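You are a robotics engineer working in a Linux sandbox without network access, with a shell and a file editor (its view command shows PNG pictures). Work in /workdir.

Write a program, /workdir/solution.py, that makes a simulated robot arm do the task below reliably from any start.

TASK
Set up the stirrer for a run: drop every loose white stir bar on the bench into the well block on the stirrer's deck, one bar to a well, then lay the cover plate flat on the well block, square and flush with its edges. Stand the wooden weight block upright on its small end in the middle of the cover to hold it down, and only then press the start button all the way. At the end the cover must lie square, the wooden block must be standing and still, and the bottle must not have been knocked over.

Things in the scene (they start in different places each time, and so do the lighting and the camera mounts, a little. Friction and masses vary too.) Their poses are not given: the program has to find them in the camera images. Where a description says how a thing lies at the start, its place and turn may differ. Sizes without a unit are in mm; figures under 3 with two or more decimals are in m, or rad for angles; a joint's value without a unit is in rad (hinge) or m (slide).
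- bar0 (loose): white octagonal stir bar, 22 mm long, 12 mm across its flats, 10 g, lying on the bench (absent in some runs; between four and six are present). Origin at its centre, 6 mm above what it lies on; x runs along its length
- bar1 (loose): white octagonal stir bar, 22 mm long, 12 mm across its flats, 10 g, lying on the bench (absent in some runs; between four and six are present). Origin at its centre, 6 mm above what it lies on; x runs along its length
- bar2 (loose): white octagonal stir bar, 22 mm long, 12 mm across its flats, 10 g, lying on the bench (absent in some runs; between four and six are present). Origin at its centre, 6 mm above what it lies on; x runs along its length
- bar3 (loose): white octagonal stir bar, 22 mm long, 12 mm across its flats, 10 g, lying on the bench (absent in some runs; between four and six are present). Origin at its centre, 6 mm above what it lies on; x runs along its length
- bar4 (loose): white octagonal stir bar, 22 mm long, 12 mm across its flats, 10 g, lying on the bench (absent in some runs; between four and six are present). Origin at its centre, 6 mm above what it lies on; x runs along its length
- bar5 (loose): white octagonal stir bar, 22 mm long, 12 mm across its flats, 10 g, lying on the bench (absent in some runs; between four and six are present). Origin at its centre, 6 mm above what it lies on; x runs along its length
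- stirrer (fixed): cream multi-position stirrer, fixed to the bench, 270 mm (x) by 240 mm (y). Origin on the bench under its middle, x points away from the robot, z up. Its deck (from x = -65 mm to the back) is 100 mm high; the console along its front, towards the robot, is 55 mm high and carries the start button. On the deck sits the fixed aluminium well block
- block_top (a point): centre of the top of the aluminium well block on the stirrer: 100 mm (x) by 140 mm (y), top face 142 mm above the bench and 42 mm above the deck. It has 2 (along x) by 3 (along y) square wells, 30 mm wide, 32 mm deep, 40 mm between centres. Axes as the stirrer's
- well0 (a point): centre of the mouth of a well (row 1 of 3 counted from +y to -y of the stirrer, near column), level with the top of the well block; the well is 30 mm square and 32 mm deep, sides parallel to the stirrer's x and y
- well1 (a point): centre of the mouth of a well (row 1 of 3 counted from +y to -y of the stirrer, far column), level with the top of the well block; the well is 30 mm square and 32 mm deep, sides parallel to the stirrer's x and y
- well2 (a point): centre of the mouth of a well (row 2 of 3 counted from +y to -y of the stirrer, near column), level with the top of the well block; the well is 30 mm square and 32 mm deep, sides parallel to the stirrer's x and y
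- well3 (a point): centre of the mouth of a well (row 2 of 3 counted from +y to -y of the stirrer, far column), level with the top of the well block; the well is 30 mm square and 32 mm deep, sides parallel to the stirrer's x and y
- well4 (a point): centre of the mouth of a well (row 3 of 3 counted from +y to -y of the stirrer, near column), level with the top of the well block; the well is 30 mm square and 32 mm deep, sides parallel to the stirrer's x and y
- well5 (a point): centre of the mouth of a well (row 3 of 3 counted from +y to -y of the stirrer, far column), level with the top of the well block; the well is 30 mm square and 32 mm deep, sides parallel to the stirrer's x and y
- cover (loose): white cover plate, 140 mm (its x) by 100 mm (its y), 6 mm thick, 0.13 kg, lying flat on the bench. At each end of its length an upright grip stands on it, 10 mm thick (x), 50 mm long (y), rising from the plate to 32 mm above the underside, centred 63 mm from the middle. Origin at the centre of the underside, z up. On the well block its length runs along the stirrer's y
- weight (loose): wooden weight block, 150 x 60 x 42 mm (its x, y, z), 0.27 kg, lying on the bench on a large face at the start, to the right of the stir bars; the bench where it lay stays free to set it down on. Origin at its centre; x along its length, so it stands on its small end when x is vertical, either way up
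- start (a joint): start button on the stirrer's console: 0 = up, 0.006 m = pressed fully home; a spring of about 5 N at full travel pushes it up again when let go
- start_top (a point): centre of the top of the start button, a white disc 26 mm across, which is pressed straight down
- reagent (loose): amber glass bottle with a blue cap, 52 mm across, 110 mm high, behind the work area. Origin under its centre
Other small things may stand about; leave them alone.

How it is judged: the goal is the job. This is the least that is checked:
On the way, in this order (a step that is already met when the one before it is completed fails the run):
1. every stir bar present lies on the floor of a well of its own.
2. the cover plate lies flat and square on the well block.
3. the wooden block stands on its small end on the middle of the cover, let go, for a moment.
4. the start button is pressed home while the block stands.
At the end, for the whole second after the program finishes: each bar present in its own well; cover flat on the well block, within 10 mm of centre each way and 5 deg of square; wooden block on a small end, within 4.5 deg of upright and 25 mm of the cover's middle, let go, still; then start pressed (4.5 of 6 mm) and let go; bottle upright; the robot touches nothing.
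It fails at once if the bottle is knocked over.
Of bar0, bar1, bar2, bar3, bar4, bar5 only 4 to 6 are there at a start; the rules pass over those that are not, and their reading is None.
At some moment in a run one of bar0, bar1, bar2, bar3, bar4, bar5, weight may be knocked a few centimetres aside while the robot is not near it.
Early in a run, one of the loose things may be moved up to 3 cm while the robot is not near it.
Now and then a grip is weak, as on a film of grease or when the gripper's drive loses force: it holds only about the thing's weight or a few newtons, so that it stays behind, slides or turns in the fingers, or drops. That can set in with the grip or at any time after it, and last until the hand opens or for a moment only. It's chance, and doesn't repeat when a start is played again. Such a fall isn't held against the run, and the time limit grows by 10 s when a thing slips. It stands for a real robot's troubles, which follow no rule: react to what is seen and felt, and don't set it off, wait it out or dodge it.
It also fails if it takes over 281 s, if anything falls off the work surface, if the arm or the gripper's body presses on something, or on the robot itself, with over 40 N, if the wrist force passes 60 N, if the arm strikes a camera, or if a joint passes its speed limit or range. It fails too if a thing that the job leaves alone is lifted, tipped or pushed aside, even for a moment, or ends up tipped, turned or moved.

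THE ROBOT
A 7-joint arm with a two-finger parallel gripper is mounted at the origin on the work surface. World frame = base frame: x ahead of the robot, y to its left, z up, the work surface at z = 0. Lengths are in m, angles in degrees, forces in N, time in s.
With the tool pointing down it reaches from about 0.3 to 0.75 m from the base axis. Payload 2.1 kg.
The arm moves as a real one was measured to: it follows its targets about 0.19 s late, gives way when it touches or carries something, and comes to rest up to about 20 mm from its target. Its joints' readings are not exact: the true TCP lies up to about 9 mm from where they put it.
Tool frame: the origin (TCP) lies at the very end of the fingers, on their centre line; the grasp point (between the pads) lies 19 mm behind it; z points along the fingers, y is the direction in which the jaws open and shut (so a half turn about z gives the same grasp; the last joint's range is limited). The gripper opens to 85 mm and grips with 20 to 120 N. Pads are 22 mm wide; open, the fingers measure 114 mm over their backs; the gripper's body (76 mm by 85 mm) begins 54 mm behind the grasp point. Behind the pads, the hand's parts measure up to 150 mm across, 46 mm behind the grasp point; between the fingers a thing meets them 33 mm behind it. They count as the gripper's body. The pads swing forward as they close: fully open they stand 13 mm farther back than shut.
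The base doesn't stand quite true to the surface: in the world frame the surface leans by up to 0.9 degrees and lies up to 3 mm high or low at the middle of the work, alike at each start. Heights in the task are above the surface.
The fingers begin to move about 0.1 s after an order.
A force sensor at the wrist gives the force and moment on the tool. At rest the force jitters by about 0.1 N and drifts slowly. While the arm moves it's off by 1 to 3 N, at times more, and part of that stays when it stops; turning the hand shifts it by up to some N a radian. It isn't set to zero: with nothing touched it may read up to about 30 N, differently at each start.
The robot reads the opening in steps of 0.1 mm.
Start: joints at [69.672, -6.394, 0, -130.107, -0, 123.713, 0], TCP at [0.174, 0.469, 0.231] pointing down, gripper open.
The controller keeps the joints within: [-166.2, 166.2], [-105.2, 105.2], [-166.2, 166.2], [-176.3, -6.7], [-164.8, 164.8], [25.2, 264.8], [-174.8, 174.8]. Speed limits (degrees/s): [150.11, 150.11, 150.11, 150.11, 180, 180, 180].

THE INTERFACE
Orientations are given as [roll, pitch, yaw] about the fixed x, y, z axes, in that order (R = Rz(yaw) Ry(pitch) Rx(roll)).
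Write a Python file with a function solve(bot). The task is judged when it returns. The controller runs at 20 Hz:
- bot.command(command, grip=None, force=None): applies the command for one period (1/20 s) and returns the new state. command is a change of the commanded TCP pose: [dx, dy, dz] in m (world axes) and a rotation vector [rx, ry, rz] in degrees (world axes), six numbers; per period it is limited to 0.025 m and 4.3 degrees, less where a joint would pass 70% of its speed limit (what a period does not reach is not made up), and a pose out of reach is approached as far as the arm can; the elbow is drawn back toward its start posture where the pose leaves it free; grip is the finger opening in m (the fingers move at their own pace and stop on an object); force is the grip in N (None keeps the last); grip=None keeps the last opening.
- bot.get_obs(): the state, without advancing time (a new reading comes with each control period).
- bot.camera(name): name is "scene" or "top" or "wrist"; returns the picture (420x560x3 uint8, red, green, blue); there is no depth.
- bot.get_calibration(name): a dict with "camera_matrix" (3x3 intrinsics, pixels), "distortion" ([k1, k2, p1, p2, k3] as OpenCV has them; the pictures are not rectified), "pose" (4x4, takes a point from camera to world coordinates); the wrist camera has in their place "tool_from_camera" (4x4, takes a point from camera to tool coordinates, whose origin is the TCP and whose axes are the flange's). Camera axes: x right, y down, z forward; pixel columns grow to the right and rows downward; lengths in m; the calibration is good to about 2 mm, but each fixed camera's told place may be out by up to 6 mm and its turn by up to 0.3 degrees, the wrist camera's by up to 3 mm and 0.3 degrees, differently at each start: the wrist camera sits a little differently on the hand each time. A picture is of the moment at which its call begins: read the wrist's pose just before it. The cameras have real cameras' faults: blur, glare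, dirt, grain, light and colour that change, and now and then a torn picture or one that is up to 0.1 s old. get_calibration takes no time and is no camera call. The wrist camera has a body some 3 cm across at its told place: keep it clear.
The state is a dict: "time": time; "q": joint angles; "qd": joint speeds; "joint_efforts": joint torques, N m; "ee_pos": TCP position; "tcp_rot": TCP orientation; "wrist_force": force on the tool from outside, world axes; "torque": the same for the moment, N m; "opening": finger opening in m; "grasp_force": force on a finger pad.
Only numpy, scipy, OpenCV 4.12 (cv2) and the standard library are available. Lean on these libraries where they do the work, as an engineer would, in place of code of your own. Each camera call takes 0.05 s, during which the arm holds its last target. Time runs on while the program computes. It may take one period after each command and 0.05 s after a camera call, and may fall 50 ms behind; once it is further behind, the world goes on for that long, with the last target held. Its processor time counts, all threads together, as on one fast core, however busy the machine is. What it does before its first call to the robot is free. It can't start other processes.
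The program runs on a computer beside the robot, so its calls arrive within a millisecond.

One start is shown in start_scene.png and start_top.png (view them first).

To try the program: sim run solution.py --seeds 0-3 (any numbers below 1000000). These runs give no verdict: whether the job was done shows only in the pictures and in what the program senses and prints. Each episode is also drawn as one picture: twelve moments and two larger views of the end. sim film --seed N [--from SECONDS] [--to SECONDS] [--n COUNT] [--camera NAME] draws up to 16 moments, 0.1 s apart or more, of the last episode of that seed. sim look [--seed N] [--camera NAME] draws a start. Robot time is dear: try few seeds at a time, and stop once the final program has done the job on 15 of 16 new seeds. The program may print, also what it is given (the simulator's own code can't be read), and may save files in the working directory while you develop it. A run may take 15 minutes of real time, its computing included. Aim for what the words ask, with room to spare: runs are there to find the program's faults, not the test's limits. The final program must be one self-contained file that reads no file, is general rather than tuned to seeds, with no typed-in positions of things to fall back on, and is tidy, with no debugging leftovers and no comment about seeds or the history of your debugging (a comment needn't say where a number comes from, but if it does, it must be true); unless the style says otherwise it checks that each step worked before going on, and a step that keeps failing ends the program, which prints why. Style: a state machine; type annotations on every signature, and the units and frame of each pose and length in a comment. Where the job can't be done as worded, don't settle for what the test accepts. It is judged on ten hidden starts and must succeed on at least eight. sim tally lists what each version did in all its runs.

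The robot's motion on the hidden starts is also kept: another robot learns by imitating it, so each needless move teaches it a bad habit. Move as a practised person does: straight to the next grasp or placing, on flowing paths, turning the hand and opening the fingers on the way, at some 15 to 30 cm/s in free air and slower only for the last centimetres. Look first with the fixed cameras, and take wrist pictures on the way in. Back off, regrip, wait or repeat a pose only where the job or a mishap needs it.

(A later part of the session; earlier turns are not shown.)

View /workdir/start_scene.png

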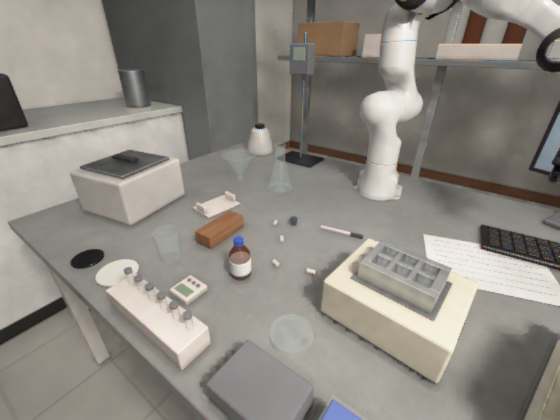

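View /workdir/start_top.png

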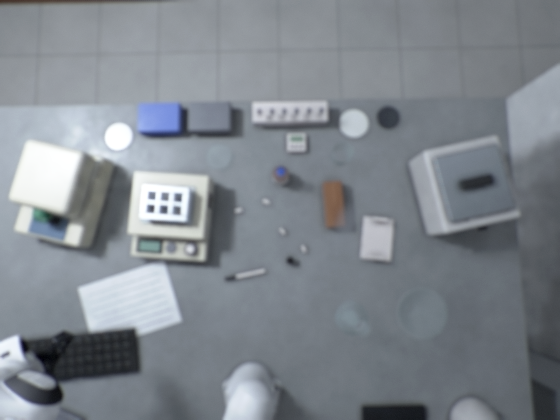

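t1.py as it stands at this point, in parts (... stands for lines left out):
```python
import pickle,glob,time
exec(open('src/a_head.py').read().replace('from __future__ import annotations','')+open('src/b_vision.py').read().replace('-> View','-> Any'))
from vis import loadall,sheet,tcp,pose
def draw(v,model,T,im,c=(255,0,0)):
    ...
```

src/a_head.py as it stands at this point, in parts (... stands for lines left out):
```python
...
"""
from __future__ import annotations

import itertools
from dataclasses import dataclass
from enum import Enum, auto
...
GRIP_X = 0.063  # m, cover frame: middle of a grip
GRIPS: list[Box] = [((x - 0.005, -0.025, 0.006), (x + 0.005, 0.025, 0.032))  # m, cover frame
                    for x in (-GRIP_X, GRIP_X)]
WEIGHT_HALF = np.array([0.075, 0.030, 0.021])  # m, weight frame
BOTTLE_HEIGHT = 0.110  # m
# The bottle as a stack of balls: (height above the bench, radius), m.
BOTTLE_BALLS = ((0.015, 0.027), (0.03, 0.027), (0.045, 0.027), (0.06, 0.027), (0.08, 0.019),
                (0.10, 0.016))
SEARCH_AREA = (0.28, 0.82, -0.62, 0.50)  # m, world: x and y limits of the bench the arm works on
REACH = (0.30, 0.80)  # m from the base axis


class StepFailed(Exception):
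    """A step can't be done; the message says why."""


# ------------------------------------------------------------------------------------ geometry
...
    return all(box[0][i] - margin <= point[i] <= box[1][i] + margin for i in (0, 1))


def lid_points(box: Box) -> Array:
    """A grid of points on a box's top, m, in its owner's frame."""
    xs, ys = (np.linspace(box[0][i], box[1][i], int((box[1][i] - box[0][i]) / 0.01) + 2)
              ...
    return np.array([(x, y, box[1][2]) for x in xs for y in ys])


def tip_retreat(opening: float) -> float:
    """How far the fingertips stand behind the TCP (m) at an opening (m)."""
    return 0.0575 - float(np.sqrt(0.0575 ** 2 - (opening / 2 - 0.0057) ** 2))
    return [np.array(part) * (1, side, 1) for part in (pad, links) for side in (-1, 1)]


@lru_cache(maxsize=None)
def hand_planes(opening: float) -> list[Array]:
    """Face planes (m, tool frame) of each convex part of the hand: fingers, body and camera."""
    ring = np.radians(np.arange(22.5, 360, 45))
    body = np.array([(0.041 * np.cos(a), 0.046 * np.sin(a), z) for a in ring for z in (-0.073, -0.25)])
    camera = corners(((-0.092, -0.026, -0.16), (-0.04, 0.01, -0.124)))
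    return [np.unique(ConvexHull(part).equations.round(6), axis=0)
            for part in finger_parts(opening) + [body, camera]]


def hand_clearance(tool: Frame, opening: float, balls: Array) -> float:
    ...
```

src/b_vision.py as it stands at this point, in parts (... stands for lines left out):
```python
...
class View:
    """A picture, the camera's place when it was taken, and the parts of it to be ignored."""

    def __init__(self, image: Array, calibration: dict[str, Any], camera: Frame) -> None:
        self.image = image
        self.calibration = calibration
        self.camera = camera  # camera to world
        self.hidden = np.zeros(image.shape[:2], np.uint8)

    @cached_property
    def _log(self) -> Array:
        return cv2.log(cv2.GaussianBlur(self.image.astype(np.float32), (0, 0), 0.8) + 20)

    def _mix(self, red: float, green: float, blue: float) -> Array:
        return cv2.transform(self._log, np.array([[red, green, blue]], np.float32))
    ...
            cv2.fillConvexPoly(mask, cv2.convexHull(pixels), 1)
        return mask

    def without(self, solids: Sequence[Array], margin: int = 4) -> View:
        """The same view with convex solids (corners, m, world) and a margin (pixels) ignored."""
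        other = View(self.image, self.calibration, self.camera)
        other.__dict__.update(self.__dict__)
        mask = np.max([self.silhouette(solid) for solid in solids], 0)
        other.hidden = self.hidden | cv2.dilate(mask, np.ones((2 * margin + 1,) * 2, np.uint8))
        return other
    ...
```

```bash
cd /workdir; python3 - <<'E'
s=open('src/a_head.py').read()
a=s.index('def lid_points');b=s.index('def tip_retreat')
s=s[:a]+'''@lru_cache(maxsize=None)
def skin(box: Box) -> Array:
    """A grid of points on a box's top and sides, m, in its owner's frame."""
    axes = [np.linspace(low, high, int((high - low) / 0.012) + 2) for low, high in zip(*box)]
    grid = np.stack(np.meshgrid(*axes), -1).reshape(-1, 3)
    return grid[(grid == box[1]).any(1) | (grid[:, :2] == box[0][:2]).any(1)]


'''+s[b:]
s=s.replace('''WEIGHT_HALF = np.array([0.075, 0.030, 0.021])  # m, weight frame
''','''WEIGHT_HALF = np.array([0.075, 0.030, 0.021])  # m, weight frame
WEIGHT_BOX: Box = (tuple(-WEIGHT_HALF), tuple(WEIGHT_HALF))
''').replace('''REACH = (0.30, 0.80)  # m from the base axis
''','').replace('''    """A step can't be done; the message says why."""
''','''    """The job can't go on; the message says why."""


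class Mishap(Exception):
    """A step went wrong and may be tried again; the message says how."""
''')
open('src/a_head.py','w').write(s)
s=open('src/b_vision.py').read()
s=s.replace('''    def without(self, solids: Sequence[Array], margin: int = 4) -> View:
        """The same view with convex solids (corners, m, world) and a margin (pixels) ignored."""
        other = View(self.image, self.calibration, self.camera)
        other.__dict__.update(self.__dict__)
''','''    def placed(self, camera: Frame) -> View:
        """The same picture with the camera's frame given in another parent frame."""
        other = copy.copy(self)
        other.camera = camera
        return other

    def without(self, solids: Sequence[Array], margin: int = 4) -> View:
        """The same view with convex solids (corners, m, world) and a margin (pixels) ignored."""
        other = copy.copy(self)
''').replace('''        self.hidden = np.zeros(image.shape[:2], np.uint8)

    @cached_property
    def _log(self) -> Array:
        return cv2.log(cv2.GaussianBlur(self.image.astype(np.float32), (0, 0), 0.8) + 20)
''','''        self.doubt = doubt  # m: how far off things located in this picture may be
        self.hidden = np.zeros(image.shape[:2], np.uint8)
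        self._log = cv2.log(cv2.GaussianBlur(image.astype(np.float32), (5, 5), 0.8) + 20)
''').replace("calibration: dict[str, Any], camera: Frame) -> None:\n        self.image = image\n","calibration: dict[str, Any], camera: Frame, doubt: float = 0.01) -> None:\n        self.image = image\n")
open('src/b_vision.py','w').write(s)
E
sed -i 's/^import itertools/import copy\nimport itertools/' src/a_head.py
cat > src/c_arm.py <<'E'
# ------------------------------------------------------------------------------------- the arm
PERIOD = 0.05  # s
FAST, CREEP = 0.28, 0.035  # m/s, in free air and when feeling for a surface
TURN_RATE = 62.0  # deg/s
BLEND = 0.55  # s for which a descent overlaps the crossing before it
# Link twists (deg), lengths and offsets (m) in modified Denavit-Hartenberg form.
LINKS = ((0, 0, 0.333), (-90, 0, 0), (90, 0, 0.316), (90, 0.0825, 0), (-90, -0.0825, 0.384),
         (90, 0, 0), (90, 0.088, 0))
FLANGE, TCP = 0.107, 0.2804  # m beyond the last joint
# The arm behaves as springs at its joints and flange that work against dry friction.
JOINT_SPRINGS = np.diag([40.0, 30, 50, 25, 35, 25, 10])  # N m/rad
FLANGE_SPRINGS = np.diag([400.0, 400, 400, 15, 15, 15])  # N/m, N m/rad
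FRICTION = np.array([0.33, 0.95, 0.33, 0.9, 0.68, 0.74, 0.42])  # N m made up for at each joint
BUMP_FORCE = 14.0  # N


def kinematics(joints: Array, beyond: float) -> tuple[Frame, Array]:
    """Frame (to world) and Jacobian (per rad) at a distance (m) beyond the last joint; joints in deg."""
    link, axes, origins = np.eye(4), [], []
    for (bend, length, offset), angle in zip(LINKS, np.radians(joints)):
        cb, sb, c, s = float(bend == 0), bend / 90, np.cos(angle), np.sin(angle)
        link = link @ np.array([[c, -s, 0, length], [s * cb, c * cb, -sb, -offset * sb],
                                [s * sb, c * sb, cb, offset * cb], [0, 0, 0, 1]])
        axes.append(link[:3, 2].copy())
        origins.append(link[:3, 3].copy())
    link[:3, 3] += beyond * link[:3, 2]
    return link, np.vstack([np.cross(axes, link[:3, 3] - origins).T, np.transpose(axes)])


def reachable(pose: Pose) -> bool:
    """Whether the arm takes a pose well clear of joint limits, a straight elbow and a straight wrist."""
    bearing, goal = np.degrees(np.arctan2(pose[1], pose[0])), tool_frame(pose)
    joints = np.array([bearing, 25, 0, -120, 0, 140, bearing - pose[3]])
    free = [0, 1, 3, 4, 5, 6]
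    for _ in range(12):
        tool, jacobian = kinematics(joints, TCP)
        error, jacobian = twist(goal, tool), jacobian[:, free]
        if norm(error) < 0.002:
            return bool(-160 < joints[3] < -45 and abs(joints[4]) < 120 and 45 < joints[5] < 166
                        and abs(joints[6]) < 155)
        change = np.linalg.solve(jacobian.T @ jacobian + 1e-3 * np.eye(6), jacobian.T @ error)
        joints[free] += np.clip(np.degrees(change), -30, 30)
    return False


@dataclass
class Stroke:
    """One smooth movement; strokes that overlap in time add up to a rounded path."""
    start: float  # s, on the plan's clock
    duration: float  # s
    ramp: float  # s to gather speed, and again to lose it
    change: Pose

    def offset(self, clock: float) -> Pose:
        """The part of the change made at a time (s) on the plan's clock."""
        def covered(time: float) -> float:
            phase = min(max(time / self.ramp, 0.0), 1.0)
            return self.ramp * (phase ** 3 - phase ** 4 / 2) + max(time - self.ramp, 0.0)

        span, time = self.duration - self.ramp, clock - self.start
        return self.change * (covered(time) - covered(time - span)) / span


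class Arm:
    """Follows a plan of strokes, making up for the arm's friction and sag."""

    def __init__(self, bot: Any) -> None:
        self.bot = bot
        self.state = bot.get_obs()
        self.goal = pose_of(self.tool)  # where the plan ends
        self.strokes: list[Stroke] = []
        self.clock = 0.0  # s; stands still while no command is sent
        self.commanded = self.tool
        self.trail = [self.goal] * 6  # the planned poses of the last periods
        self.trim = np.zeros(6)  # m, rad, world: integrated error
        self.push = np.zeros(6)  # m, rad, world: lead that overcomes friction
        self.forces = [self.state["wrist_force"]] * 20  # N, world, of the last periods
        self.grip: float | None = None  # m, ordered opening
        self.grip_force = 20.0  # N
        self.load: tuple[str, float] | None = None  # what is held, and its width (m)

    @property
    def tool(self) -> Frame:
        """Tool to world, as the joints report it."""
        return frame(self.state["ee_pos"], *self.state["tcp_rot"][::-1])

    @property
    def opening(self) -> float:
        """Finger opening, m."""
        return float(self.state["opening"])

    @property
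    def speed(self) -> float:
        """Speed of the hand, m/s, with a radian of turn counted as 0.12 m."""
        motion = kinematics(self.state["q"], TCP)[1] @ np.radians(self.state["qd"])
        return norm(motion[:3]) + 0.12 * norm(motion[3:])

    @property
    def remaining(self) -> float:
        """Time to the end of the plan, s."""
        return max([0.0] + [stroke.start + stroke.duration - self.clock for stroke in self.strokes])

    def planned(self, clock: float) -> Pose:
        """The plan's pose at a time (s) on its clock."""
        return self.goal + sum(stroke.offset(clock) - stroke.change for stroke in self.strokes)

    def move(self, goal: Pose, speed: float = FAST, blend: float = 0.0) -> float:
        """Add a stroke to a pose, begun `blend` s before the plan ends; returns its duration (s)."""
        change = goal - self.goal
        length = max(norm(change[:3]), norm(change[3:]) * FAST / TURN_RATE)  # m
        ramp = float(np.clip(np.sqrt(length / 0.45) * speed / FAST, 0.17, 0.55))
        duration = max(length / speed + ramp, 2 * ramp)
        self.strokes.append(Stroke(self.clock + max(self.remaining - blend, 0.0), duration, ramp, change))
        self.goal = goal.copy()
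        return duration

    def correct(self, goal: Pose) -> None:
        """Bend the plan, from now on, so that it ends at another pose."""
        left = self.remaining
        duration = self.move(goal, blend=np.inf)
        stroke = self.strokes[-1]
        if left - BLEND > duration:
            stroke.duration, stroke.ramp = left - BLEND, (left - BLEND) / 2

    def bow(self, sideways: Vector) -> None:
        """Swell the last stroke's path out by a vector (m, world) at its middle."""
        last = self.strokes[-1]
        half = last.duration / 2
        for start, way in ((last.start, 1), (last.start + half, -1)):
            self.strokes.append(Stroke(start, half, half / 2, way * np.r_[sideways, 0, 0, 0]))

    def stop(self) -> None:
        """Drop the rest of the plan and stay where the hand is."""
        self.goal = self.planned(self.clock)
        self.strokes = []
        here = pose_of(self.tool)
        if norm(here[:3] - self.goal[:3]) < 0.02:
            self.goal[:3] = here[:3]
            self.trail = [self.goal.copy()] * 6

    def brake(self) -> None:
        """Drop the rest of the plan and come smoothly to rest."""
        here = self.planned(self.clock)
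        velocity = (here - self.planned(self.clock - PERIOD)) / PERIOD
        self.strokes = [Stroke(self.clock - 0.3, 0.6, 0.3, 0.3 * velocity)]
        self.goal = here + 0.15 * velocity

    def step(self) -> None:
        """Send one period of the plan, and watch for a lost load and for bumps."""
        self.clock += PERIOD
        self.strokes = [stroke for stroke in self.strokes
                        if stroke.start + stroke.duration > self.clock - PERIOD]
        self.trail = self.trail[1:] + [self.planned(self.clock)]
        target = tool_frame(self.trail[-1])
        error = twist(tool_frame(0.8 * self.trail[0] + 0.2 * self.trail[1]), self.tool)
        velocity = twist(tool_frame(self.planned(self.clock + PERIOD)), tool_frame(self.trail[-2])) / (2 * PERIOD)

        jacobian, at_flange = (kinematics(self.state["q"], beyond)[1] for beyond in (TCP, FLANGE))
        stiffness = JOINT_SPRINGS + at_flange.T @ FLANGE_SPRINGS @ at_flange
        urge = np.linalg.pinv(jacobian) @ (0.15 * velocity + error)
        lead = jacobian @ np.linalg.solve(stiffness, FRICTION * np.tanh(urge / 0.002)) + 0.3 * error
        self.push += 0.6 * (lead - self.push)
        pace = norm((self.trail[-1] - self.trail[0]) * (1, 1, 1, 0.0035, 0.0035, 0.0035)) / (5 * PERIOD)
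        limit = np.repeat([0.004, 0.015], 3)
        self.trim += 2.0 * PERIOD * np.clip(error, -limit, limit) / (1 + (pace / 0.06) ** 2)
        self.trim = np.clip(self.trim, -6 * limit, 6 * limit)

        extra = self.trim + self.push
        change = twist(nudged(target, np.r_[extra[:3], np.degrees(extra[3:])]), self.commanded)
        change[3:] = np.degrees(change[3:])
        change /= max(1.0, norm(change[:3]) / 0.022, norm(change[3:]) / 4.0)
        self.commanded = nudged(self.commanded, change)
        self.state = self.bot.command(change, self.grip, self.grip_force)
        self.forces = self.forces[1:] + [self.state["wrist_force"]]

        if self.load and self.opening < self.load[1] - 0.005:
            name, self.load = self.load[0], None
            self.brake()
            raise Mishap(f"{name} slipped out of the fingers")
        if norm(self.forces[-1] - np.median(self.forces, 0)) > BUMP_FORCE:
            self.stop()
            self.forces = self.forces[-1:] * 20
            raise Mishap("the hand ran into something")

    def run(self, left: float = 0.0, longest: float = np.inf) -> None:
        """Follow the plan until `left` s of it remain, for at most `longest` s."""
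        end = self.clock + longest - 1e-6
        while self.remaining > left + 1e-6 and self.clock < end:
            self.step()

    def wait(self, duration: float) -> None:
        """Follow the plan, or hold its end, for a time (s)."""
        for _ in range(round(duration / PERIOD)):
            self.step()

    def feel(self, surface: Pose, force: float, blend: float = 0.0) -> bool:
        """Creep down until the wrist is pushed up by a force (N); `surface` is the expected pose."""
        self.move(raised(surface, -0.014), CREEP, blend)
        trims = [self.trim.copy()] * 5
        while self.remaining > 0:
            self.step()
            trims = trims[1:] + [self.trim.copy()]
            lift = self.forces[-1][2] - np.median(self.forces[-12:-3], 0)[2]
            if lift > force and self.state["ee_pos"][2] < surface[2] + 0.015:
                self.trim = trims[0]
                self.stop()
                self.goal[:2] = surface[:2]
                return True
        return False

    def close(self, name: str, width: float, force: float) -> None:
        """Grip a thing of a width (m) with a force (N), and check that it is there."""
        self.grip, self.grip_force = 0.0, force
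        self.wait(0.2)
        for _ in range(20):
            before = self.opening
            self.step()
            if abs(self.opening - before) < 0.0004:
                break
        if abs(self.opening - width) > 0.004:
            raise Mishap(f"the fingers closed to {self.opening * 1000:.0f} mm on {name}")
        self.load = name, width

    def release(self, opening: float) -> None:
        """Open the fingers to an opening (m) and wait until they are nearly there."""
        self.load, self.grip = None, opening
        for _ in range(20):
            self.step()
            if self.opening > opening - 0.003:
                break

    def picture(self, camera: str) -> Array:
        """A picture; the arm holds its target meanwhile."""
        image = self.bot.camera(camera)
        self.state = self.bot.get_obs()
        self.trail = self.trail[1:] + self.trail[-1:]
        return image


E
cat > src/d_world.py <<'E'
# ---------------------------------------------------------------------------- what is known
@dataclass(eq=False)
class Bar:
    """A loose stir bar, as far as it has been seen."""
    place: Frame  # bar to world
    doubt: float  # m
    checked: float = -1.0  # s: when the wrist camera last saw it
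    misses: int = 0


class Eyes:
    """The three cameras, with their told places corrected."""

    def __init__(self, arm: Arm) -> None:
        self.arm = arm
        self.calibration = {name: arm.bot.get_calibration(name) for name in ("top", "scene", "wrist")}
        self.places = {name: np.array(self.calibration[name]["pose"])  # camera to world
                       for name in ("top", "scene")}
        self.mount = np.array(self.calibration["wrist"]["tool_from_camera"])  # camera to tool

    def fixed(self, shots: int = 1) -> list[View]:
        """Views from the top and scene cameras, each the median of a number of shots."""
        return [View(np.sort([self.arm.picture(name) for _ in range(shots)], 0)[shots // 2],
                     self.calibration[name], place.copy()) for name, place in self.places.items()]

    def wrist(self) -> View:
        """A view from the wrist with the hand itself masked."""
        self.arm.state = self.arm.bot.get_obs()
        tool, opening, doubt = self.arm.tool, self.arm.opening, 0.001 + 0.05 * self.arm.speed
        view = View(self.arm.picture("wrist"), self.calibration["wrist"], self.mount, doubt)
        palm = corners(((-0.038, -0.043, -0.11), (0.038, 0.043, -0.098)))
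        return view.without(finger_parts(opening) + [palm], 3).placed(tool @ self.mount)

    def tool_in(self, view: View) -> Frame:
        """Tool to world at the moment of a wrist view."""
        return view.camera @ np.linalg.inv(self.mount)

    def align_wrist(self, images: Sequence[Array]) -> None:
        """Correct the wrist camera's mount from where the finger pads appear in its pictures."""
        edges = pad_edges(self.arm.opening)
        view = View(np.max(images, 0), self.calibration["wrist"], self.mount)
        pads, quality = fit([view], "light", lambda eye: edges, np.eye(4),
                            (0.005, 0.005, 0.004, 0, 0, 0), (0.002, 0.002, 0.002, 0, 0, 0))
        if quality > 0.7:
            self.mount[:3, 3] -= pads[:3, 3]


class Bench:
    """Where everything is thought to be; all frames and points are in the world, m."""

    def __init__(self, views: list[View]) -> None:
        self.block = find_stirrer(*views)
        self.height = 0.0  # of the bench's surface
        self.cover, quality = find_cover(views, self.height)
        weight = find_weight(*views, [self.height], any_face=False)
        bottle = find_bottle(views, SEARCH_AREA, self.height)
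        if quality < 0.5 or weight is None or bottle is None:
            raise StepFailed("the cover, the weight block or the bottle is not to be seen")
        self.weight, self.bottle = weight, bottle
        self.bars: list[Bar] = []
        self.false_bars: list[Array] = []  # places where a close look found nothing
        self.filled: set[int] = set()  # wells with a bar
        self.clutter = np.zeros((0, 3))  # small things seen beside the next bar
        self.spot_bars(views)

    def shift(self, change: Array) -> None:
        """Move everything known by a vector (m, world)."""
        for thing in [self.block, self.cover, self.weight] + [bar.place for bar in self.bars]:
            thing[:3, 3] += change
        self.bottle += change
        self.height += change[2]

    def solids(self) -> dict[str, list[Array]]:
        """Corners (m, world) of the convex parts of the large things."""
        ring = circle((0, 0, 0), 1.0, 0)[::2, :3]
        return {"stirrer": [apply(self.block, corners(box)) for box in (WELL_BLOCK, DECK, CONSOLE)],
                "cover": [apply(self.cover, corners(box)) for box in [PLATE] + GRIPS],
                "weight": [apply(self.weight, WEIGHT.corners)],
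                "bottle": [np.vstack([self.bottle + (0, 0, z) + radius * ring
                                      for z, radius in ((0, 0.029), (0.07, 0.029), (BOTTLE_HEIGHT, 0.015))])]}

    def masked(self, view: View, names: Sequence[str] = ("stirrer", "cover", "weight", "bottle")) -> View:
        """A view with the named things ignored."""
        solids = self.solids()
        return view.without([part for name in names for part in solids[name]], 1)

    def obstacles(self, near: Array, target: object) -> Array:
        """Balls [x, y, z, radius] (m, world) for all but the target that stands near a point."""
        parts = [(self.block, box) for box in (WELL_BLOCK, DECK, CONSOLE)]
        parts += [(self.cover, box) for box in [PLATE] + GRIPS] + [(self.weight, WEIGHT_BOX)]
        points = np.vstack([apply(thing, skin(box)) for thing, box in parts if thing is not target])
        small = [apply(bar.place, [(-0.007, 0, 0), (0.007, 0, 0)]) for bar in self.bars if bar is not target]
        small = np.vstack(small + [self.clutter])
        balls = np.vstack([np.c_[points, np.zeros(len(points))], np.c_[small, np.zeros(len(small))],
                           [np.r_[self.bottle + (0, 0, z), radius] for z, radius in BOTTLE_BALLS]])
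        return balls[(np.linalg.norm(balls[:, :2] - near[:2], axis=1) < 0.13) & (balls[:, 2] > near[2] - 0.02)]

    def track_stirrer(self, view: View, search: float) -> Frame | None:
        """The block frame in a wrist view, within a distance (m) of where it is thought to be."""
        block, quality = fit([view], "light", stirrer_edges, self.block, level(search, 150 * search),
                             (0.006, 0.006, 0.004, 0.3, 0.3, 1.0))
        return block if quality > 0.7 else None

    def merge_bars(self, found: list[Frame], doubt: float, seen: View, time: float) -> None:
        """Take in the bars found in a view; `time` (s) is negative for the fixed cameras."""
        gaps = np.array([[norm(bar.place[:3, 3] - place[:3, 3]) for place in found]
                         for bar in self.bars]).reshape(len(self.bars), len(found))
        pairs = {self.bars[i]: j for i, j in zip(*linear_sum_assignment(np.minimum(gaps, 0.04)))
                 if gaps[i, j] < 0.009 + self.bars[i].doubt + doubt}
        for bar in list(self.bars):
            if bar not in pairs:
                bar.misses += bool(seen.shows(apply(bar.place, 1.6 * BAR.corners)).all())
                if bar.misses >= 2 and time >= 0:
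                    self.bars.remove(bar)
                    self.false_bars += [bar.place[:3, 3]] * (bar.checked < 0)
            elif time >= 0:
                new, before = found[pairs[bar]], np.hypot(bar.doubt, 0.003)
                share = before ** 2 / (before ** 2 + doubt ** 2) if bar.checked >= 0 else 1.0
                turn = wrap(heading(new) - heading(bar.place), 180)
                bar.place = nudged(bar.place, np.r_[share * (new[:3, 3] - bar.place[:3, 3]), 0, 0,
                                                    turn * max(share, 0.5)])
                bar.doubt, bar.checked, bar.misses = doubt * np.sqrt(share), time, 0
        self.bars += [Bar(place, doubt, time) for j, place in enumerate(found) if j not in pairs.values()]

    def bars_in(self, view: View, area: Vector, least: float) -> tuple[list[Frame], View]:
        """The bars on the bench in a view, and the view with the large things masked."""
        others = self.masked(view)
        return [bar for bar in find_bars(view, others, area, self.height, least)
                if norm(bar[:2, 3] - self.bottle[:2]) > 0.031], others

    def spot_bars(self, views: list[View]) -> None:
        """Note the bars that the fixed cameras show."""
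        (found, top), (more, _) = (self.bars_in(view, SEARCH_AREA, least)
                                   for view, least in zip(views, (0.03, 0.05)))
        found += [bar for bar in more if all(norm(bar[:3, 3] - other[:3, 3]) > 0.022 for other in found)]
        self.merge_bars([bar for bar in found if all(norm(bar[:3, 3] - place) > 0.02 for place in self.false_bars)],
                        top.doubt, top, -1.0)

    def refresh(self, views: list[View]) -> None:
        """Follow the loose things on the bench with the fixed cameras."""
        weight = find_weight(*views, [self.height], any_face=False)
        if weight is not None:
            self.weight = weight
        cover, quality = fit([self.masked(view, ["weight"]) for view in views], "light", cover_edges,
                             self.cover, level(0.035, 15), level(0.005, 3))
        if quality > 0.7:
            self.cover = cover
        self.spot_bars(views)

    def scan(self, view: View, time: float, target: Bar | None) -> None:
        """Update the bottle and the bars from a wrist view taken at a time (s)."""
        if view.shows(self.bottle + circle((0, 0, BOTTLE_HEIGHT), 0.025, 0)[:, :3]).all():
            bottle = find_bottle([view], around(self.bottle, 0.07), self.height)
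            if bottle is not None:
                self.bottle += (bottle - self.bottle) / (1 + (view.doubt / 0.008) ** 2)
        edge = np.array([view.on_level(pixel, self.height) for pixel in itertools.product((0, 559), (0, 320))])
        low, high = np.maximum(edge.min(0)[:2], SEARCH_AREA[::2]), np.minimum(edge.max(0)[:2], SEARCH_AREA[1::2])
        if (high - low < 0.05).any():
            return
        candidates, others = self.bars_in(view, (low[0], high[0], low[1], high[1]), 0.04)
        found = []
        for place in candidates:
            quality = 1.0
            if not any(bar is not target and bar.checked >= 0 and norm(bar.place[:3, 3] - place[:3, 3]) < 0.015
                       for bar in self.bars):
                place, quality = fit_bar(view, place)
            if quality > 0.65:
                found.append(place)
        self.merge_bars(found, view.doubt, others, time)

    def note_surroundings(self, view: View, bar: Bar) -> None:
        """Locate the weight block and small black or white things beside a bar in a wrist view."""
        centre, cell = bar.place[:3, 3], 0.003  # m, world; m per pixel
        if norm(self.weight[:2, 3] - centre[:2]) < 0.14:
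            weight, quality = fit([view], "wood", WEIGHT.outline, self.weight, level(0.02, 6), level(0.005, 2))
            if quality > 0.75:
                self.weight = weight
        area = around(centre, 0.05)
        plan, valid = self.masked(view).plan(view.light, area, centre[2], cell)
        if valid.any():
            contrast = plan - np.median(plan[valid])
            odd = cv2.morphologyEx((((contrast > 0.25) | (contrast < -0.8)) & valid).astype(np.uint8),
                                   cv2.MORPH_OPEN, np.ones((3, 3), np.uint8))
            points = area[::2] + np.argwhere(odd)[:, ::-1] * cell
            points = np.c_[points, np.full(len(points), centre[2] + 0.004)]
            self.clutter = points[(np.abs(relative(bar.place, points)[:, :2]) > (0.018, 0.013)).any(1)]


def around(centre: Vector, half: float) -> Vector:
    """The x and y limits of a square about a point; m, world."""
    return centre[0] - half, centre[0] + half, centre[1] - half, centre[1] + half


def fit_bar(view: View, guess: Frame, search: float = 0.002) -> tuple[Frame, float]:
    """A lying bar's frame (to world) within a distance (m) of a guess, and the fit's quality."""
    return fit([view], "light", BAR.outline_and_ends, guess, level(search, 8), level(0.002, 5))


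# ------------------------------------------------------------------------------ grasp planning
@dataclass(frozen=True)
class BarGrasp:
    """A way to take a bar: the hand's angles (deg), the yaw counted from the bar's length."""
    turn: float
    pitch: float
    roll: float

    @property
    def width(self) -> float:
        """Of the bar between the jaws, m."""
        return BAR_LENGTH if self.turn % 180 else BAR_WIDTH

    @property
    def opening(self) -> float:
        """Of the fingers on the way down, m."""
        return self.width + 0.015

    def pose(self, bar: Frame) -> Pose:
        """The pose with the open fingertips on the surface that a bar (to world) lies on."""
        pose = np.r_[0, 0, 0, wrap(heading(bar) + self.turn), self.pitch, self.roll]
        tips = apply(tool_frame(pose), np.vstack(finger_parts(self.opening)[:2]))
        # A pitched pad grips with its lower corner, which is therefore brought nearer the bar.
        slide = 0.00025 * (self.pitch - np.clip(self.pitch, -10, 10))
        pose[:3] = bar[:3, 3] + apply(frame((0, 0, 0), pose[3]), (-slide, 0, -BAR_WIDTH / 2 - tips[:, 2].min()))
        return pose


BAR_GRASPS = [BarGrasp(turn, pitch, roll) for turn in (0, 90, 180, 270)
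              for pitch in (0, -12, 12, -20, 20, -27, 27) for roll in (0, -8, 8)]


def plan_bar_grasp(bench: Bench, bar: Bar, mount: Frame, kept: BarGrasp | None) -> tuple[BarGrasp, float]:
    """The plainest grasp that keeps clear of everything, and its clearance (m)."""
    centre = bar.place[:3, 3]
    balls = bench.obstacles(centre, bar)
    low = balls[:, 2] < centre[2] + 0.008

    def effort(grasp: BarGrasp) -> float:
        yaw = wrap(heading(bar.place) + grasp.turn)
        return (0.03 * abs(yaw) + 0.15 * abs(grasp.pitch) + 0.4 * abs(grasp.roll)
                + 2.5 * (grasp.width > BAR_WIDTH) - 3.0 * (grasp == kept))

    best: tuple[float, BarGrasp, float] | None = None
    for grasp in sorted(BAR_GRASPS, key=effort):
        if best and effort(grasp) >= best[0]:
            break
        pose = grasp.pose(bar.place)
        tool = tool_frame(pose)
        tall, short = (hand_clearance(tool, grasp.opening, balls[part]) for part in (~low, low))
        sight = np.linspace(centre, apply(tool, mount[:3, 3]) + (0, 0, 0.03), 10)[1:]
        blind = (np.linalg.norm(sight[:, None] - balls[~low, :3], axis=2) < balls[~low, 3] + 0.007).any()
        cost = (effort(grasp) + 1200 * max(0.012 - tall, 0) + 4000 * max(0.004 - tall, 0)
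                + 800 * max(0.007 - short, 0) + 8 * blind)
        if (not best or cost < best[0]) and reachable(pose):
            best = cost, grasp, tall
    if not best:
        raise Mishap("a stir bar lies out of reach")
    return best[1:]


def cover_grasp(cover: Frame) -> Pose:
    """The pose that takes a grip of the cover (to world) with the plate to the camera's right."""
    options = [pose_of(cover @ frame((0, 0, 0), turn) @ frame((-GRIP_X, 0, PLATE[1][2] + 0.004), -90, 0, 180))
               for turn in (0, 180)]
    options = [pose for pose in sorted(options, key=lambda pose: abs(pose[3] + 45)) if reachable(pose)]
    if not options:
        raise Mishap("the cover lies out of reach")
    return options[0]


def weight_grasps(weight: Frame) -> Iterator[tuple[Frame, float]]:
    """Tool-to-weight frames that take the weight (to world), best first, each with its width (m).

    A lying block is taken at its centre of mass, with the hand leaning towards the end that will
    be on top; a standing one is taken from above.
    """
    up = int(np.abs(weight[2, :3]).argmax())
    top = np.eye(3)[up] * np.sign(weight[2, up])
    aheads = [way * axis for axis in (np.eye(3)[:1] if up else np.eye(3)[1:]) for way in (1, -1)]
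    for ahead in sorted(aheads, key=lambda axis: -(weight[:3, :3] @ axis) @ (1, -0.3, 0)):
        axes = np.eye(4)
        axes[:3, :3] = np.c_[ahead, np.cross(top, ahead), top]
        depth = WEIGHT_HALF[up] - 0.038  # m, of the TCP above the block's centre
        for lean in (20, 15, 10, 5, 0) if up else (0,):
            tool = axes @ frame(((0.004 - depth) * np.tan(np.radians(lean)), 0, depth), 0, -lean, 180)
            if reachable(pose_of(weight @ tool)):
                yield tool, 2 * float(np.abs(axes[:3, 1]) @ WEIGHT_HALF)


E
cat > src/e_job.py <<'E'
# ------------------------------------------------------------------------------------- the job
class State(Enum):
    ENTER = auto()
    PICK_BAR = auto()
    DROP_BAR = auto()
    FIND_BAR = auto()
    PICK_COVER = auto()
    LAY_COVER = auto()
    FIND_COVER = auto()
    PICK_WEIGHT = auto()
    STAND_WEIGHT = auto()
    FIND_WEIGHT = auto()
    PRESS_START = auto()
    DONE = auto()


MOST_TRIES = 5
CRUISE = 0.028  # m above the well block at which the TCP crosses the bench


class Job:
    """The state machine: each state's method does one step, checks it and names the next state."""

    def __init__(self, bot: Any) -> None:
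        self.arm = Arm(bot)
        self.eyes = Eyes(self.arm)
        views = self.eyes.fixed(shots=3)
        self.bench = Bench(views)
        for view, place in zip(views, self.eyes.places.values()):
            block = fit([view], "light", stirrer_edges, self.bench.block, level(0.01, 0), level(0.005, 0.3))[0]
            place[:3, 3] += self.bench.block[:3, 3] - block[:3, 3]
        self.held = np.eye(4)  # the gripped thing's frame, to the tool
        self.taken = self.arm.goal  # pose at which it was gripped
        self.missing = 0  # bars that slipped and have not been seen since
        self.mishaps = 0  # since the last step that brought the job on

    def run(self) -> None:
        # state: its step, and the state to go to after a mishap in it
        table: dict[State, tuple[Callable[[], State], State]] = {
            State.ENTER: (self.enter, State.ENTER),
            State.PICK_BAR: (self.pick_bar, State.FIND_BAR),
            State.DROP_BAR: (self.drop_bar, State.FIND_BAR),
            State.FIND_BAR: (self.find_bar, State.FIND_BAR),
            State.PICK_COVER: (self.pick_cover, State.FIND_COVER),
            State.LAY_COVER: (self.lay_cover, State.FIND_COVER),
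            State.FIND_COVER: (self.find_cover, State.FIND_COVER),
            State.PICK_WEIGHT: (self.pick_weight, State.FIND_WEIGHT),
            State.STAND_WEIGHT: (self.stand_weight, State.FIND_WEIGHT),
            State.FIND_WEIGHT: (self.find_weight, State.FIND_WEIGHT),
            State.PRESS_START: (self.press_start, State.PRESS_START)}
        state = State.ENTER
        while state is not State.DONE:
            step, fallback = table[state]
            try:
                state = step()
            except Mishap as mishap:
                print(f"{self.time:.1f} s, {state.name}: {mishap}")
                self.mishaps += 1
                if self.mishaps >= MOST_TRIES:
                    raise StepFailed(f"{state.name} keeps failing: {mishap}") from mishap
                state = fallback

    # ---- shared movements
    @property
    def time(self) -> float:
        return float(self.arm.state["time"])

    def aloft(self, pose: Pose, extra: float = 0.0) -> Pose:
        """The pose above another at cruising height plus an extra height (m)."""
        return raised(pose, self.bench.block[2, 3] + CRUISE + extra - pose[2])

    def cross(self, goal: Pose, speed: float = FAST) -> None:
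        """Plan to rise to a pose's height and, rounding the corner, to go over to it."""
        rise, blend = goal[2] - self.arm.goal[2], np.inf
        if rise > 0.01:
            blend = min(0.55 * self.arm.move(raised(self.arm.goal, rise), blend=0.15), 0.7)
        self.arm.move(goal, speed, blend)

    def skirt_bottle(self, start: Pose) -> None:
        """Bow the crossing just planned from a pose so that a heavy load passes beside the bottle."""
        along = (self.arm.goal - start)[:2]
        if norm(along) > 0.2:
            inward = np.array([along[1], -along[0]]) / norm(along)
            inward *= -np.sign(inward @ start[:2])
            gap = (start[:2] - self.bench.bottle[:2]) @ inward
            if -0.05 < gap < 0.10:
                self.arm.bow(np.r_[inward * min(0.10 - gap, 0.09), 0])

    def watch(self, left: float, look: Callable[[], None], every: float = 0.25) -> None:
        """Follow the plan until `left` s remain, looking at intervals (s) and at the end."""
        for _ in range(12):
            self.arm.run(left, every)
            look()
            if self.arm.remaining <= left + every / 2:
                break
        self.arm.run(left)

    def follow_stirrer(self, view: View, search: float = 0.008) -> bool:
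        """Move the block frame to where a wrist view shows it, as far as the view can be trusted."""
        block = self.bench.track_stirrer(view, search + view.doubt)
        if block is not None:
            change = twist(block, self.bench.block)
            share = 1 / (1 + (view.doubt / 0.005) ** 2)
            self.bench.block = nudged(self.bench.block, share * np.r_[change[:3], 0, 0, np.degrees(change[5])])
        return block is not None

    def let_go(self, opening: float) -> None:
        """After a mishap, set down whatever is still held and open the fingers (m)."""
        if self.arm.load:
            self.cross(raised(self.taken, max(self.arm.goal[2] - self.taken[2], 0.0)))
            self.arm.move(raised(self.taken, 0.03), blend=0.2)
            self.arm.run(0.1)
            self.arm.feel(self.taken, 4.0, 0.1)
        self.arm.release(opening)

    # ---- the stir bars
    def enter(self) -> State:
        """Swing in over the stirrer, aligning all cameras with the arm on the way."""
        arm, bench = self.arm, self.bench
        arm.move(np.r_[apply(bench.block, (-0.03, -0.04, 0.11)), heading(bench.block), 0, 0])
        images = []
        for left in (1.3, 1.0, 0.75):
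            arm.run(left)
            images.append(arm.picture("wrist"))
        self.eyes.align_wrist(images)
        arm.grip = BAR_GRASPS[0].opening
        arm.run(0.35)
        for _ in range(3):
            view = self.eyes.wrist()
            block = bench.track_stirrer(view, 0.025)
            if block is not None:
                change = block[:3, 3] - bench.block[:3, 3]
                bench.shift(change)
                bench.block = frame(block[:3, 3], heading(block))
                for place in self.eyes.places.values():
                    place[:3, 3] += change
                return State.PICK_BAR
            arm.wait(0.2)
        raise Mishap("the wrist camera does not find the well block")

    def pick_bar(self) -> State:
        arm, bench = self.arm, self.bench
        if len(bench.filled) == BARS_MOST or not bench.bars:
            return State.FIND_BAR if self.missing or len(bench.filled) < BARS_LEAST else State.PICK_COVER
        bar = min(bench.bars, key=lambda bar: 0.2 * bar.misses + norm(bar.place[:2, 3] - arm.goal[:2]))
        bench.clutter = bench.clutter[:0]
        grasp, clearance = plan_bar_grasp(bench, bar, self.eyes.mount, None)
        arm.grip = grasp.opening
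        self.cross(self.aloft(grasp.pose(bar.place)))

        def look() -> View:
            view = self.eyes.wrist()
            bench.scan(view, self.time, bar)
            return view

        arm.run(1.0)
        for _ in range(10):
            arm.wait(0.2)
            view = look()
            if bar not in bench.bars:
                return State.PICK_BAR
            if bar.checked == self.time:
                arm.step()
                bench.note_surroundings(view, bar)
                grasp, clearance = plan_bar_grasp(bench, bar, self.eyes.mount, grasp)
                arm.grip = grasp.opening
                arm.correct(self.aloft(grasp.pose(bar.place)))
                break
        else:
            bench.bars.remove(bar)
            raise Mishap("a stir bar can't be seen from above")
        if clearance < -0.002:
            raise Mishap("there is no room for the hand beside a stir bar")

        def home_in() -> None:
            look()
            if bar not in bench.bars:
                arm.brake()
                raise Mishap("the stir bar is not where it was seen")
            arm.correct(raised(grasp.pose(bar.place), 0.022))

        tight = clearance < 0.012
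        arm.move(raised(grasp.pose(bar.place), 0.022), 0.17 if tight else 0.25, 0.25 if tight else BLEND)
        arm.run(0.85)
        home_in()
        arm.run(0.1)
        aimed = arm.goal
        home_in()
        if not arm.feel(grasp.pose(bar.place), 2.5, np.inf if norm((arm.goal - aimed)[:3]) < 0.004 else 0.1):
            raise Mishap("the fingers found no surface under the stir bar")

        sunk = arm.goal[2] - grasp.pose(bar.place)[2]  # m
        if sunk > 0.008:
            raise Mishap("a finger came down on something")
        bar.place[2, 3] += sunk
        arm.move(raised(arm.goal, 0.0015))
        view = self.eyes.wrist()
        place, quality = fit_bar(view, bar.place, 0.004)
        centre = relative(self.eyes.tool_in(view), (place if quality > 0.6 else bar.place)[:3, 3])
        self.held = frame((centre[0], 0.0, centre[2] + 0.0015))
        self.taken = arm.goal
        arm.close("a stir bar", grasp.width, 20.0)
        bench.bars.remove(bar)
        self.missing = max(self.missing, 1)
        return State.DROP_BAR

    def drop_bar(self) -> State:
        arm, bench = self.arm, self.bench
        well = min(set(range(len(WELLS))) - bench.filled)

        def release_pose(turn: float) -> Pose:
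            pose = np.r_[0, 0, 0, heading(bench.block) + turn, self.taken[4:]]
            centre = apply(bench.block, WELLS[well] + (0, 0, BAR_WIDTH / 2 + 0.004))
            return np.r_[centre - apply(tool_frame(pose), self.held[:3, 3]), pose[3:]]

        turns = sorted((0, -90, 90), key=lambda turn: 2 * abs(turn) + abs(turn - self.taken[3]))
        turn = next((turn for turn in turns if reachable(release_pose(turn))), 0)
        self.cross(self.aloft(release_pose(turn)))
        arm.move(release_pose(turn), 0.1, 0.4)
        arm.run(0.3)
        for attempt in range(10):
            view = self.eyes.wrist()
            seen = self.follow_stirrer(view)
            centre = apply(self.eyes.tool_in(view), self.held[:3, 3])
            miss = relative(bench.block, centre) - WELLS[well] - (0, 0, BAR_WIDTH / 2)
            allowed = 0.0016 + 0.0002 * attempt  # m
            if seen and view.doubt < 0.0022 and np.abs(miss[:2]).max() < allowed and miss[2] < 0.007:
                break
            arm.correct(release_pose(turn))
            arm.wait(0.35 if attempt == 0 else 0.2)
        else:
            raise Mishap("the stir bar can't be brought over its well")

        arm.release(arm.opening + 0.015)
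        views = self.eyes.fixed()
        view = self.eyes.wrist()
        bench.filled.add(well)
        self.missing -= 1
        self.mishaps = 0
        bench.refresh(views)
        return State.PICK_BAR

    def find_bar(self) -> State:
        raise StepFailed("todo")

    # ---- the cover
    def track_cover(self, view: View, search: float) -> bool:
        """Move the cover's frame to where a wrist view shows it, within a distance (m)."""
        cover, quality = fit([view], "light", cover_edges, self.bench.cover, level(search, 400 * search),
                             (0.006, 0.006, 0.004, 0.3, 0.3, 2.0))
        if quality > 0.6:
            self.bench.cover = cover
        return quality > 0.6

    def pick_cover(self) -> State:
        arm, bench = self.arm, self.bench
        arm.grip = 0.032
        self.cross(self.aloft(cover_grasp(bench.cover), max(bench.cover[2, 3] - 0.10, 0.0)))
        while arm.remaining > 1.0 and len(bench.filled) < BARS_MOST:
            arm.wait(0.4)
            bench.scan(self.eyes.wrist(), self.time, None)
            if any(bar.checked == self.time for bar in bench.bars):
                return State.PICK_BAR
        arm.run(BLEND)
        if not self.track_cover(self.eyes.wrist(), 0.03):
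            arm.run()
            if not self.track_cover(self.eyes.wrist(), 0.03):
                raise Mishap("the cover is not where it was seen")
        arm.correct(raised(cover_grasp(bench.cover), arm.goal[2] - cover_grasp(bench.cover)[2]))
        arm.move(raised(cover_grasp(bench.cover), 0.035), 0.25, BLEND)
        for left in (0.6, 0.1):
            arm.run(left)
            self.track_cover(self.eyes.wrist(), 0.012)
            arm.correct(raised(cover_grasp(bench.cover), 0.035))
        arm.move(cover_grasp(bench.cover), 0.07, 0.25)
        arm.run(0.2)
        self.track_cover(self.eyes.wrist(), 0.005)
        arm.correct(cover_grasp(bench.cover))
        arm.run()
        arm.close("the cover", 0.010, 60.0)
        self.taken = arm.goal
        self.held = np.linalg.inv(arm.tool) @ bench.cover
        return State.LAY_COVER

    def seated_cover(self) -> Frame:
        """Cover to world when it lies on the well block, the way round it is now."""
        turn = 90.0 if self.held[1, 3] * self.held[1, 0] > 0 else -90.0
        return self.bench.block @ frame((0, 0, 0), turn)

    def lay_cover(self) -> State:
        arm, bench = self.arm, self.bench

        def pose() -> Pose:
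            return pose_of(self.seated_cover() @ np.linalg.inv(self.held))

        def check_hold(view: View) -> None:
            held, quality = fit([view.placed(self.eyes.mount)], "light", cover_edges, self.held,
                                level(0.005, 3), (0.003, 0.003, 0.003, 1.0, 1.0, 2.0))
            if quality < 0.5:
                raise Mishap("the cover has shifted in the fingers")
            self.held = held

        start = arm.goal
        self.cross(raised(pose(), 0.03), 0.25)
        self.skirt_bottle(start)
        arm.wait(0.9)
        check_hold(self.eyes.wrist())
        arm.correct(raised(pose(), 0.03))
        arm.move(raised(pose(), 0.012), 0.1, 0.4)
        arm.run(0.3)
        for attempt in range(8):
            view = self.eyes.wrist()
            cover = self.eyes.tool_in(view) @ self.held
            seen = self.follow_stirrer(view.without([apply(cover, corners(box)) for box in [PLATE] + GRIPS], 6))
            miss = twist(self.seated_cover(), cover)
            arm.correct(raised(pose(), 0.012))
            if seen and view.doubt < 0.003 and norm(miss[:2]) < 0.002 + 0.0004 * attempt:
                break
            arm.wait(0.3)
        else:
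            raise Mishap("the cover can't be brought over the well block")
        if not arm.feel(pose(), 2.5, np.inf):
            raise Mishap("the cover did not meet the well block")
        arm.wait(0.1)
        bench.cover = arm.tool @ self.held
        arm.release(0.028)
        view = self.eyes.wrist()
        self.follow_stirrer(bench.masked(view, ["cover"]))
        if not self.track_cover(view, 0.006) or not self.cover_is_seated(0.004, 2.0):
            raise Mishap("the cover does not lie flush on the well block")
        self.mishaps = 0
        return State.PICK_WEIGHT

    def cover_is_seated(self, shift: float, turn: float) -> bool:
        """Whether the cover is on the well block to within a shift (m) and a turn (deg)."""
        cover = np.linalg.inv(self.bench.block) @ self.bench.cover
        return bool(np.abs(cover[:2, 3]).max() < shift and abs(cover[2, 3]) < 0.006
                    and abs(wrap(heading(cover) - 90, 180)) < turn)

    def find_cover(self) -> State:
        raise StepFailed("todo")

    # ---- the weight block
    def pick_weight(self) -> State:
        arm, bench = self.arm, self.bench
        grasp, width = next(weight_grasps(bench.weight), (None, 0.0))
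        if grasp is None:
            raise Mishap("the weight block lies out of reach")
        top = apply(bench.weight, WEIGHT.corners)[:, 2].max()  # m, world

        def pose() -> Pose:
            return pose_of(bench.weight @ grasp)

        def track(search: float) -> bool:
            view = self.eyes.wrist()
            weight, quality = fit([view], "wood", WEIGHT.outline, bench.weight, level(search, 500 * search),
                                  (0.006, 0.006, 0.004, 0.3, 0.3, 2.0))
            if quality > 0.7:
                bench.weight = weight
            return quality > 0.7

        height = max(bench.block[2, 3] + 0.045, top + 0.04)  # m, world: over the cover's grips
        self.cross(raised(pose(), height - pose()[2]))
        arm.wait(0.4)
        arm.grip = width + 0.017
        arm.run(BLEND + 0.1)
        if not track(0.045):
            arm.run()
            if not track(0.045):
                raise Mishap("the weight block is not where it was seen")
        arm.correct(raised(pose(), height - pose()[2]))
        arm.move(raised(pose(), 0.045), 0.25, BLEND)
        for left in (0.6, 0.1):
            arm.run(left)
            track(0.012)
            arm.correct(raised(pose(), 0.045))
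        arm.move(pose(), 0.09, 0.25)
        arm.run(0.3)
        track(0.005)
        arm.correct(pose())
        arm.run()
        arm.close("the weight block", width, 80.0)
        self.taken = arm.goal
        self.held = np.linalg.inv(arm.tool) @ bench.weight
        return State.STAND_WEIGHT

    def standing_weight(self, views: list[View], guess: Frame, search: float) -> Frame | None:
        """The upright weight's frame (to world) in the fixed views, within a distance (m) of a guess."""
        weight, quality = fit(views, "wood", WEIGHT.outline, guess, level(search, 0),
                              (0.005, 0.005, 0.004, 1.5, 1.5, 2.0))
        overlap = max(wood_overlap(view, wood_mask(view), weight) for view in views)
        return weight if quality > 0.5 and overlap > 0.55 else None

    def stand_weight(self) -> State:
        arm, bench = self.arm, self.bench
        # The end that points away from the hand, or from the camera, goes down.
        down = 90 * np.sign(self.held[0, 0] + self.held[2, 0])
        wanted_yaw = -90 if abs(self.held[0, 0]) > 0.7 else 0
        stances = [bench.block @ frame((0, 0, PLATE[1][2] + WEIGHT_HALF[0]), yaw, down) for yaw in range(0, 360, 90)]

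        def pose_for(stance: Frame) -> Pose:
            return pose_of(stance @ np.linalg.inv(self.held))

        stance = min(stances, key=lambda stance: abs(pose_for(stance)[3] - wanted_yaw) + abs(pose_for(stance)[5]))

        def check_hold() -> None:
            view = self.eyes.wrist().placed(self.eyes.mount)
            held, quality = fit([view], "wood", WEIGHT.outline, self.held, (0.012, 0, 0.012, 0, 10, 0),
                                (0.004, 0.002, 0.004, 0.3, 3.0, 0.3))
            if quality < 0.6:
                raise Mishap("the weight block has turned in the fingers")
            self.held = held

        start = arm.goal
        self.cross(raised(pose_for(stance), 0.045), 0.24)
        self.skirt_bottle(start)
        arm.run(0.9)
        check_hold()
        arm.correct(raised(pose_for(stance), 0.045))
        arm.move(raised(pose_for(stance), 0.014), 0.12, 0.3)
        arm.run()
        check_hold()
        views = self.eyes.fixed()
        expected = arm.tool @ self.held
        weight = self.standing_weight(views, expected, 0.02)
        if weight is None:
            raise Mishap("the weight block is not to be seen over the cover")
        landing = pose_for(stance) + np.r_[(expected - weight)[:2, 3], 0, 0, 0, 0]
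        arm.correct(raised(landing, 0.014))
        if not arm.feel(landing, 3.5, 0.25):
            raise Mishap("the weight block did not meet the cover")
        arm.wait(0.15)
        bench.weight = stance
        arm.release(0.085)
        arm.move(backed(arm.goal, 0.075), 0.18)
        self.mishaps = 0
        return State.PRESS_START

    def find_weight(self) -> State:
        raise StepFailed("todo")

    def weight_stands(self) -> bool:
        """Whether the fixed cameras show the weight upright on the middle of the cover."""
        weight = self.standing_weight(self.eyes.fixed(), self.bench.weight, 0.015)
        return (weight is not None and slant(weight[:3, 0]) < 4.0
                and norm(relative(self.bench.block, weight[:3, 3])[:2]) < 0.015)

    # ---- the start button
    def press_start(self) -> State:
        arm, bench = self.arm, self.bench

        def pose() -> Pose:
            return np.r_[apply(bench.block, BUTTON), heading(bench.block), 0, 0]

        arm.move(raised(pose(), max(arm.goal[2] - pose()[2] - 0.06, 0.1)), blend=0.25)
        arm.run(1.4)
        arm.grip, arm.grip_force = 0.0, 20.0
        arm.run(BLEND + 0.1)
        if not self.weight_stands():
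            return State.FIND_WEIGHT
        arm.move(raised(pose(), 0.018), 0.2, BLEND)
        for left in (0.5, 0.05):
            arm.run(left)
            self.follow_stirrer(bench.masked(self.eyes.wrist(), ["cover", "weight"]))
            arm.correct(raised(pose(), 0.018))
        arm.move(raised(pose(), -0.04), CREEP, np.inf)
        arm.wait(0.2)
        rest, touched, push = np.median(arm.forces[-4:], 0)[2], pose()[2], 0.0
        while push < 9.0 and arm.remaining > 0:
            arm.step()
            push = arm.forces[-1][2] - rest
            if push < 0.8:
                touched = arm.state["ee_pos"][2]
        arm.brake()
        arm.wait(0.15)
        travel = touched - arm.state["ee_pos"][2]
        arm.move(raised(pose(), 0.05), 0.18, np.inf)
        arm.run()
        if push < 9.0 or travel < 0.75 * BUTTON_TRAVEL:
            raise Mishap(f"the button went down {travel * 1000:.1f} mm under {push:.1f} N")
        return State.DONE if self.weight_stands() else State.FIND_WEIGHT


def solve(bot: Any) -> None:
    try:
        Job(bot).run()
        print("Done: the bars are in their wells, the cover and the weight block are on, start is pressed.")
    except StepFailed as failure:
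        print(f"Stopped: {failure}")
E
cat > src/z_dev.py <<'E'


# ======== development wrapper (not part of the solution)
import pickle, traceback, time as _t, sys
LOG={'obs':[],'pics':[],'ev':[],'fits':[]};JOB=[None];CUR=['']
class _Bot:
    def __init__(s,b): s.b=b
    def get_obs(s): return s.b.get_obs()
    def get_calibration(s,n): return s.b.get_calibration(n)
    def command(s,c,g=None,f=None):
        if 'inject' in globals(): g,f=inject(JOB[0],CUR[0],g,f)
        o=s.b.command(c,g,f);a=JOB[0].arm;LOG['obs'].append((o,a.trail[-1],.8*a.trail[0]+.2*a.trail[1],np.array(c),CUR[0]));return o
    def camera(s,n):
        o=s.b.get_obs();im=s.b.camera(n);j=JOB[0];snap=None
        if j is not None and hasattr(j,'held'): snap=dict(block=j.bench.block.copy(),cover=j.bench.cover.copy(),weight=j.bench.weight.copy(),bottle=j.bench.bottle.copy(),bars=[b.place.copy() for b in j.bench.bars],held=j.held.copy(),mount=j.eyes.mount.copy(),places=copy.deepcopy(j.eyes.places),height=j.bench.height,filled=set(j.bench.filled))
        LOG['pics'].append((n,o,im,CUR[0],snap));return im
_fit=fit
def fit(views,channel,model,guess,search,slack):
    T,q=_fit(views,channel,model,guess,search,slack)
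    LOG['fits'].append((len(LOG['pics'])-1,getattr(model,'__name__',''),channel,[v.camera.copy() for v in views],guess.copy(),T.copy(),q,sys._getframe(1).f_code.co_name));return T,q
def _wrap(name):
    f=getattr(Job,name)
    def g(self):
        CUR[0]=name;LOG['ev'].append((self.time,name));return f(self)
    setattr(Job,name,g)
for _s in State:
    if hasattr(Job,_s.name.lower()): _wrap(_s.name.lower())
_init=Job.__init__
def _i(self,bot): JOB[0]=self;_init(self,bot)
Job.__init__=_i
_feel=Arm.feel
def _f(self,surface,force,blend=0.):
    r=_feel(self,surface,force,blend);LOG['ev'].append((self.state['time'],'feel %s at %s dz %.1f'%(r,np.round(self.state['ee_pos'],4),1000*(self.state['ee_pos'][2]-surface[2]))));return r
Arm.feel=_f
_pl=plan_bar_grasp
def plan_bar_grasp(*a):
    r=_pl(*a);LOG['ev'].append((JOB[0].time,'plan %s clr %.0f at %s'%(tuple(r[0].__dict__.values()),r[1]*1000,a[1].place[:3,3].round(3))));return r
_solve=solve
def solve(bot):
    LOG['cal']={n:bot.get_calibration(n) for n in('top','scene','wrist')};key=int(LOG['cal']['top']['pose'][0,3]*1e5)
    try: _solve(_Bot(bot))
    except Exception: print(traceback.format_exc())
    print('key',key,'filled',len(JOB[0].bench.filled) if hasattr(JOB[0],'bench') else None)
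    LOG['pics']=[(n,o,cv2.imencode('.png',im,[cv2.IMWRITE_PNG_COMPRESSION,1])[1] if 0 else im,c,s) for n,o,im,c,s in LOG['pics']]
    pickle.dump(LOG,open('data/r_%d.pkl'%key,'wb'))
E
cat > build.sh <<'E'
cat src/a_head.py src/b_vision.py src/c_arm.py src/d_world.py src/e_job.py > solution.py
cat solution.py src/z_dev.py > dev.py
E
sh build.sh; python3 -c "
import solution as S,numpy as np,time
t=time.time()
for p in ([.6,.25,.145,0,0,0],[.62,.25,.145,0,-27,0],[.62,.25,.145,0,27,0],[.45,0,0,0,-12,0],[.72,-.15,0,90,0,0],[.4,-.45,0,-110,0,0],[.6,.25,.22,-90,70,0]): print(S.reachable(np.array(p)))
print(time.time()-t)
for xy in((.46,-.19),(.55,-.25),(.67,-.25)):
  W=S.frame((*xy,.021),-170);g,w=next(S.weight_grasps(W));print(S.pose_of(W@g).round(3),w)
print(S.cover_grasp(S.frame((.5,-.4,0),10)))
"; df -h /workdir | tail -1; sim run dev.py --seeds 0
```

```text
True
True
False
False
True
True
True
0.005308866500854492
[ 4.62e-01 -1.90e-01  4.00e-03  1.00e+01 -5.00e+00  0.00e+00] 0.06
[ 5.58e-01 -2.49e-01  4.00e-03  1.00e+01 -2.00e+01  0.00e+00] 0.06
[ 6.78e-01 -2.49e-01  4.00e-03  1.00e+01 -2.00e+01  0.00e+00] 0.06
[ 4.37957112e-01 -4.10939835e-01  1.00000000e-02 -8.00000000e+01
  0.00000000e+00  0.00000000e+00]
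/dev/vda        252G  3.1G   79G   4% /
seed 0: ran (14.06 s, 0.31 s of it while the program computed)
  peaks (forces smoothed over 0.04 s; joint_speed as a share of its limit): {'wrist_N': 21.45, 'joint_speed': 0.33}
  printed:
    12.8 s, PICK_BAR: the hand ran into something
    Stopped: todo
    key 41726 filled 1
seed 0 drawn, picture: /workdir/pics/film_31_0.png
1 run
```

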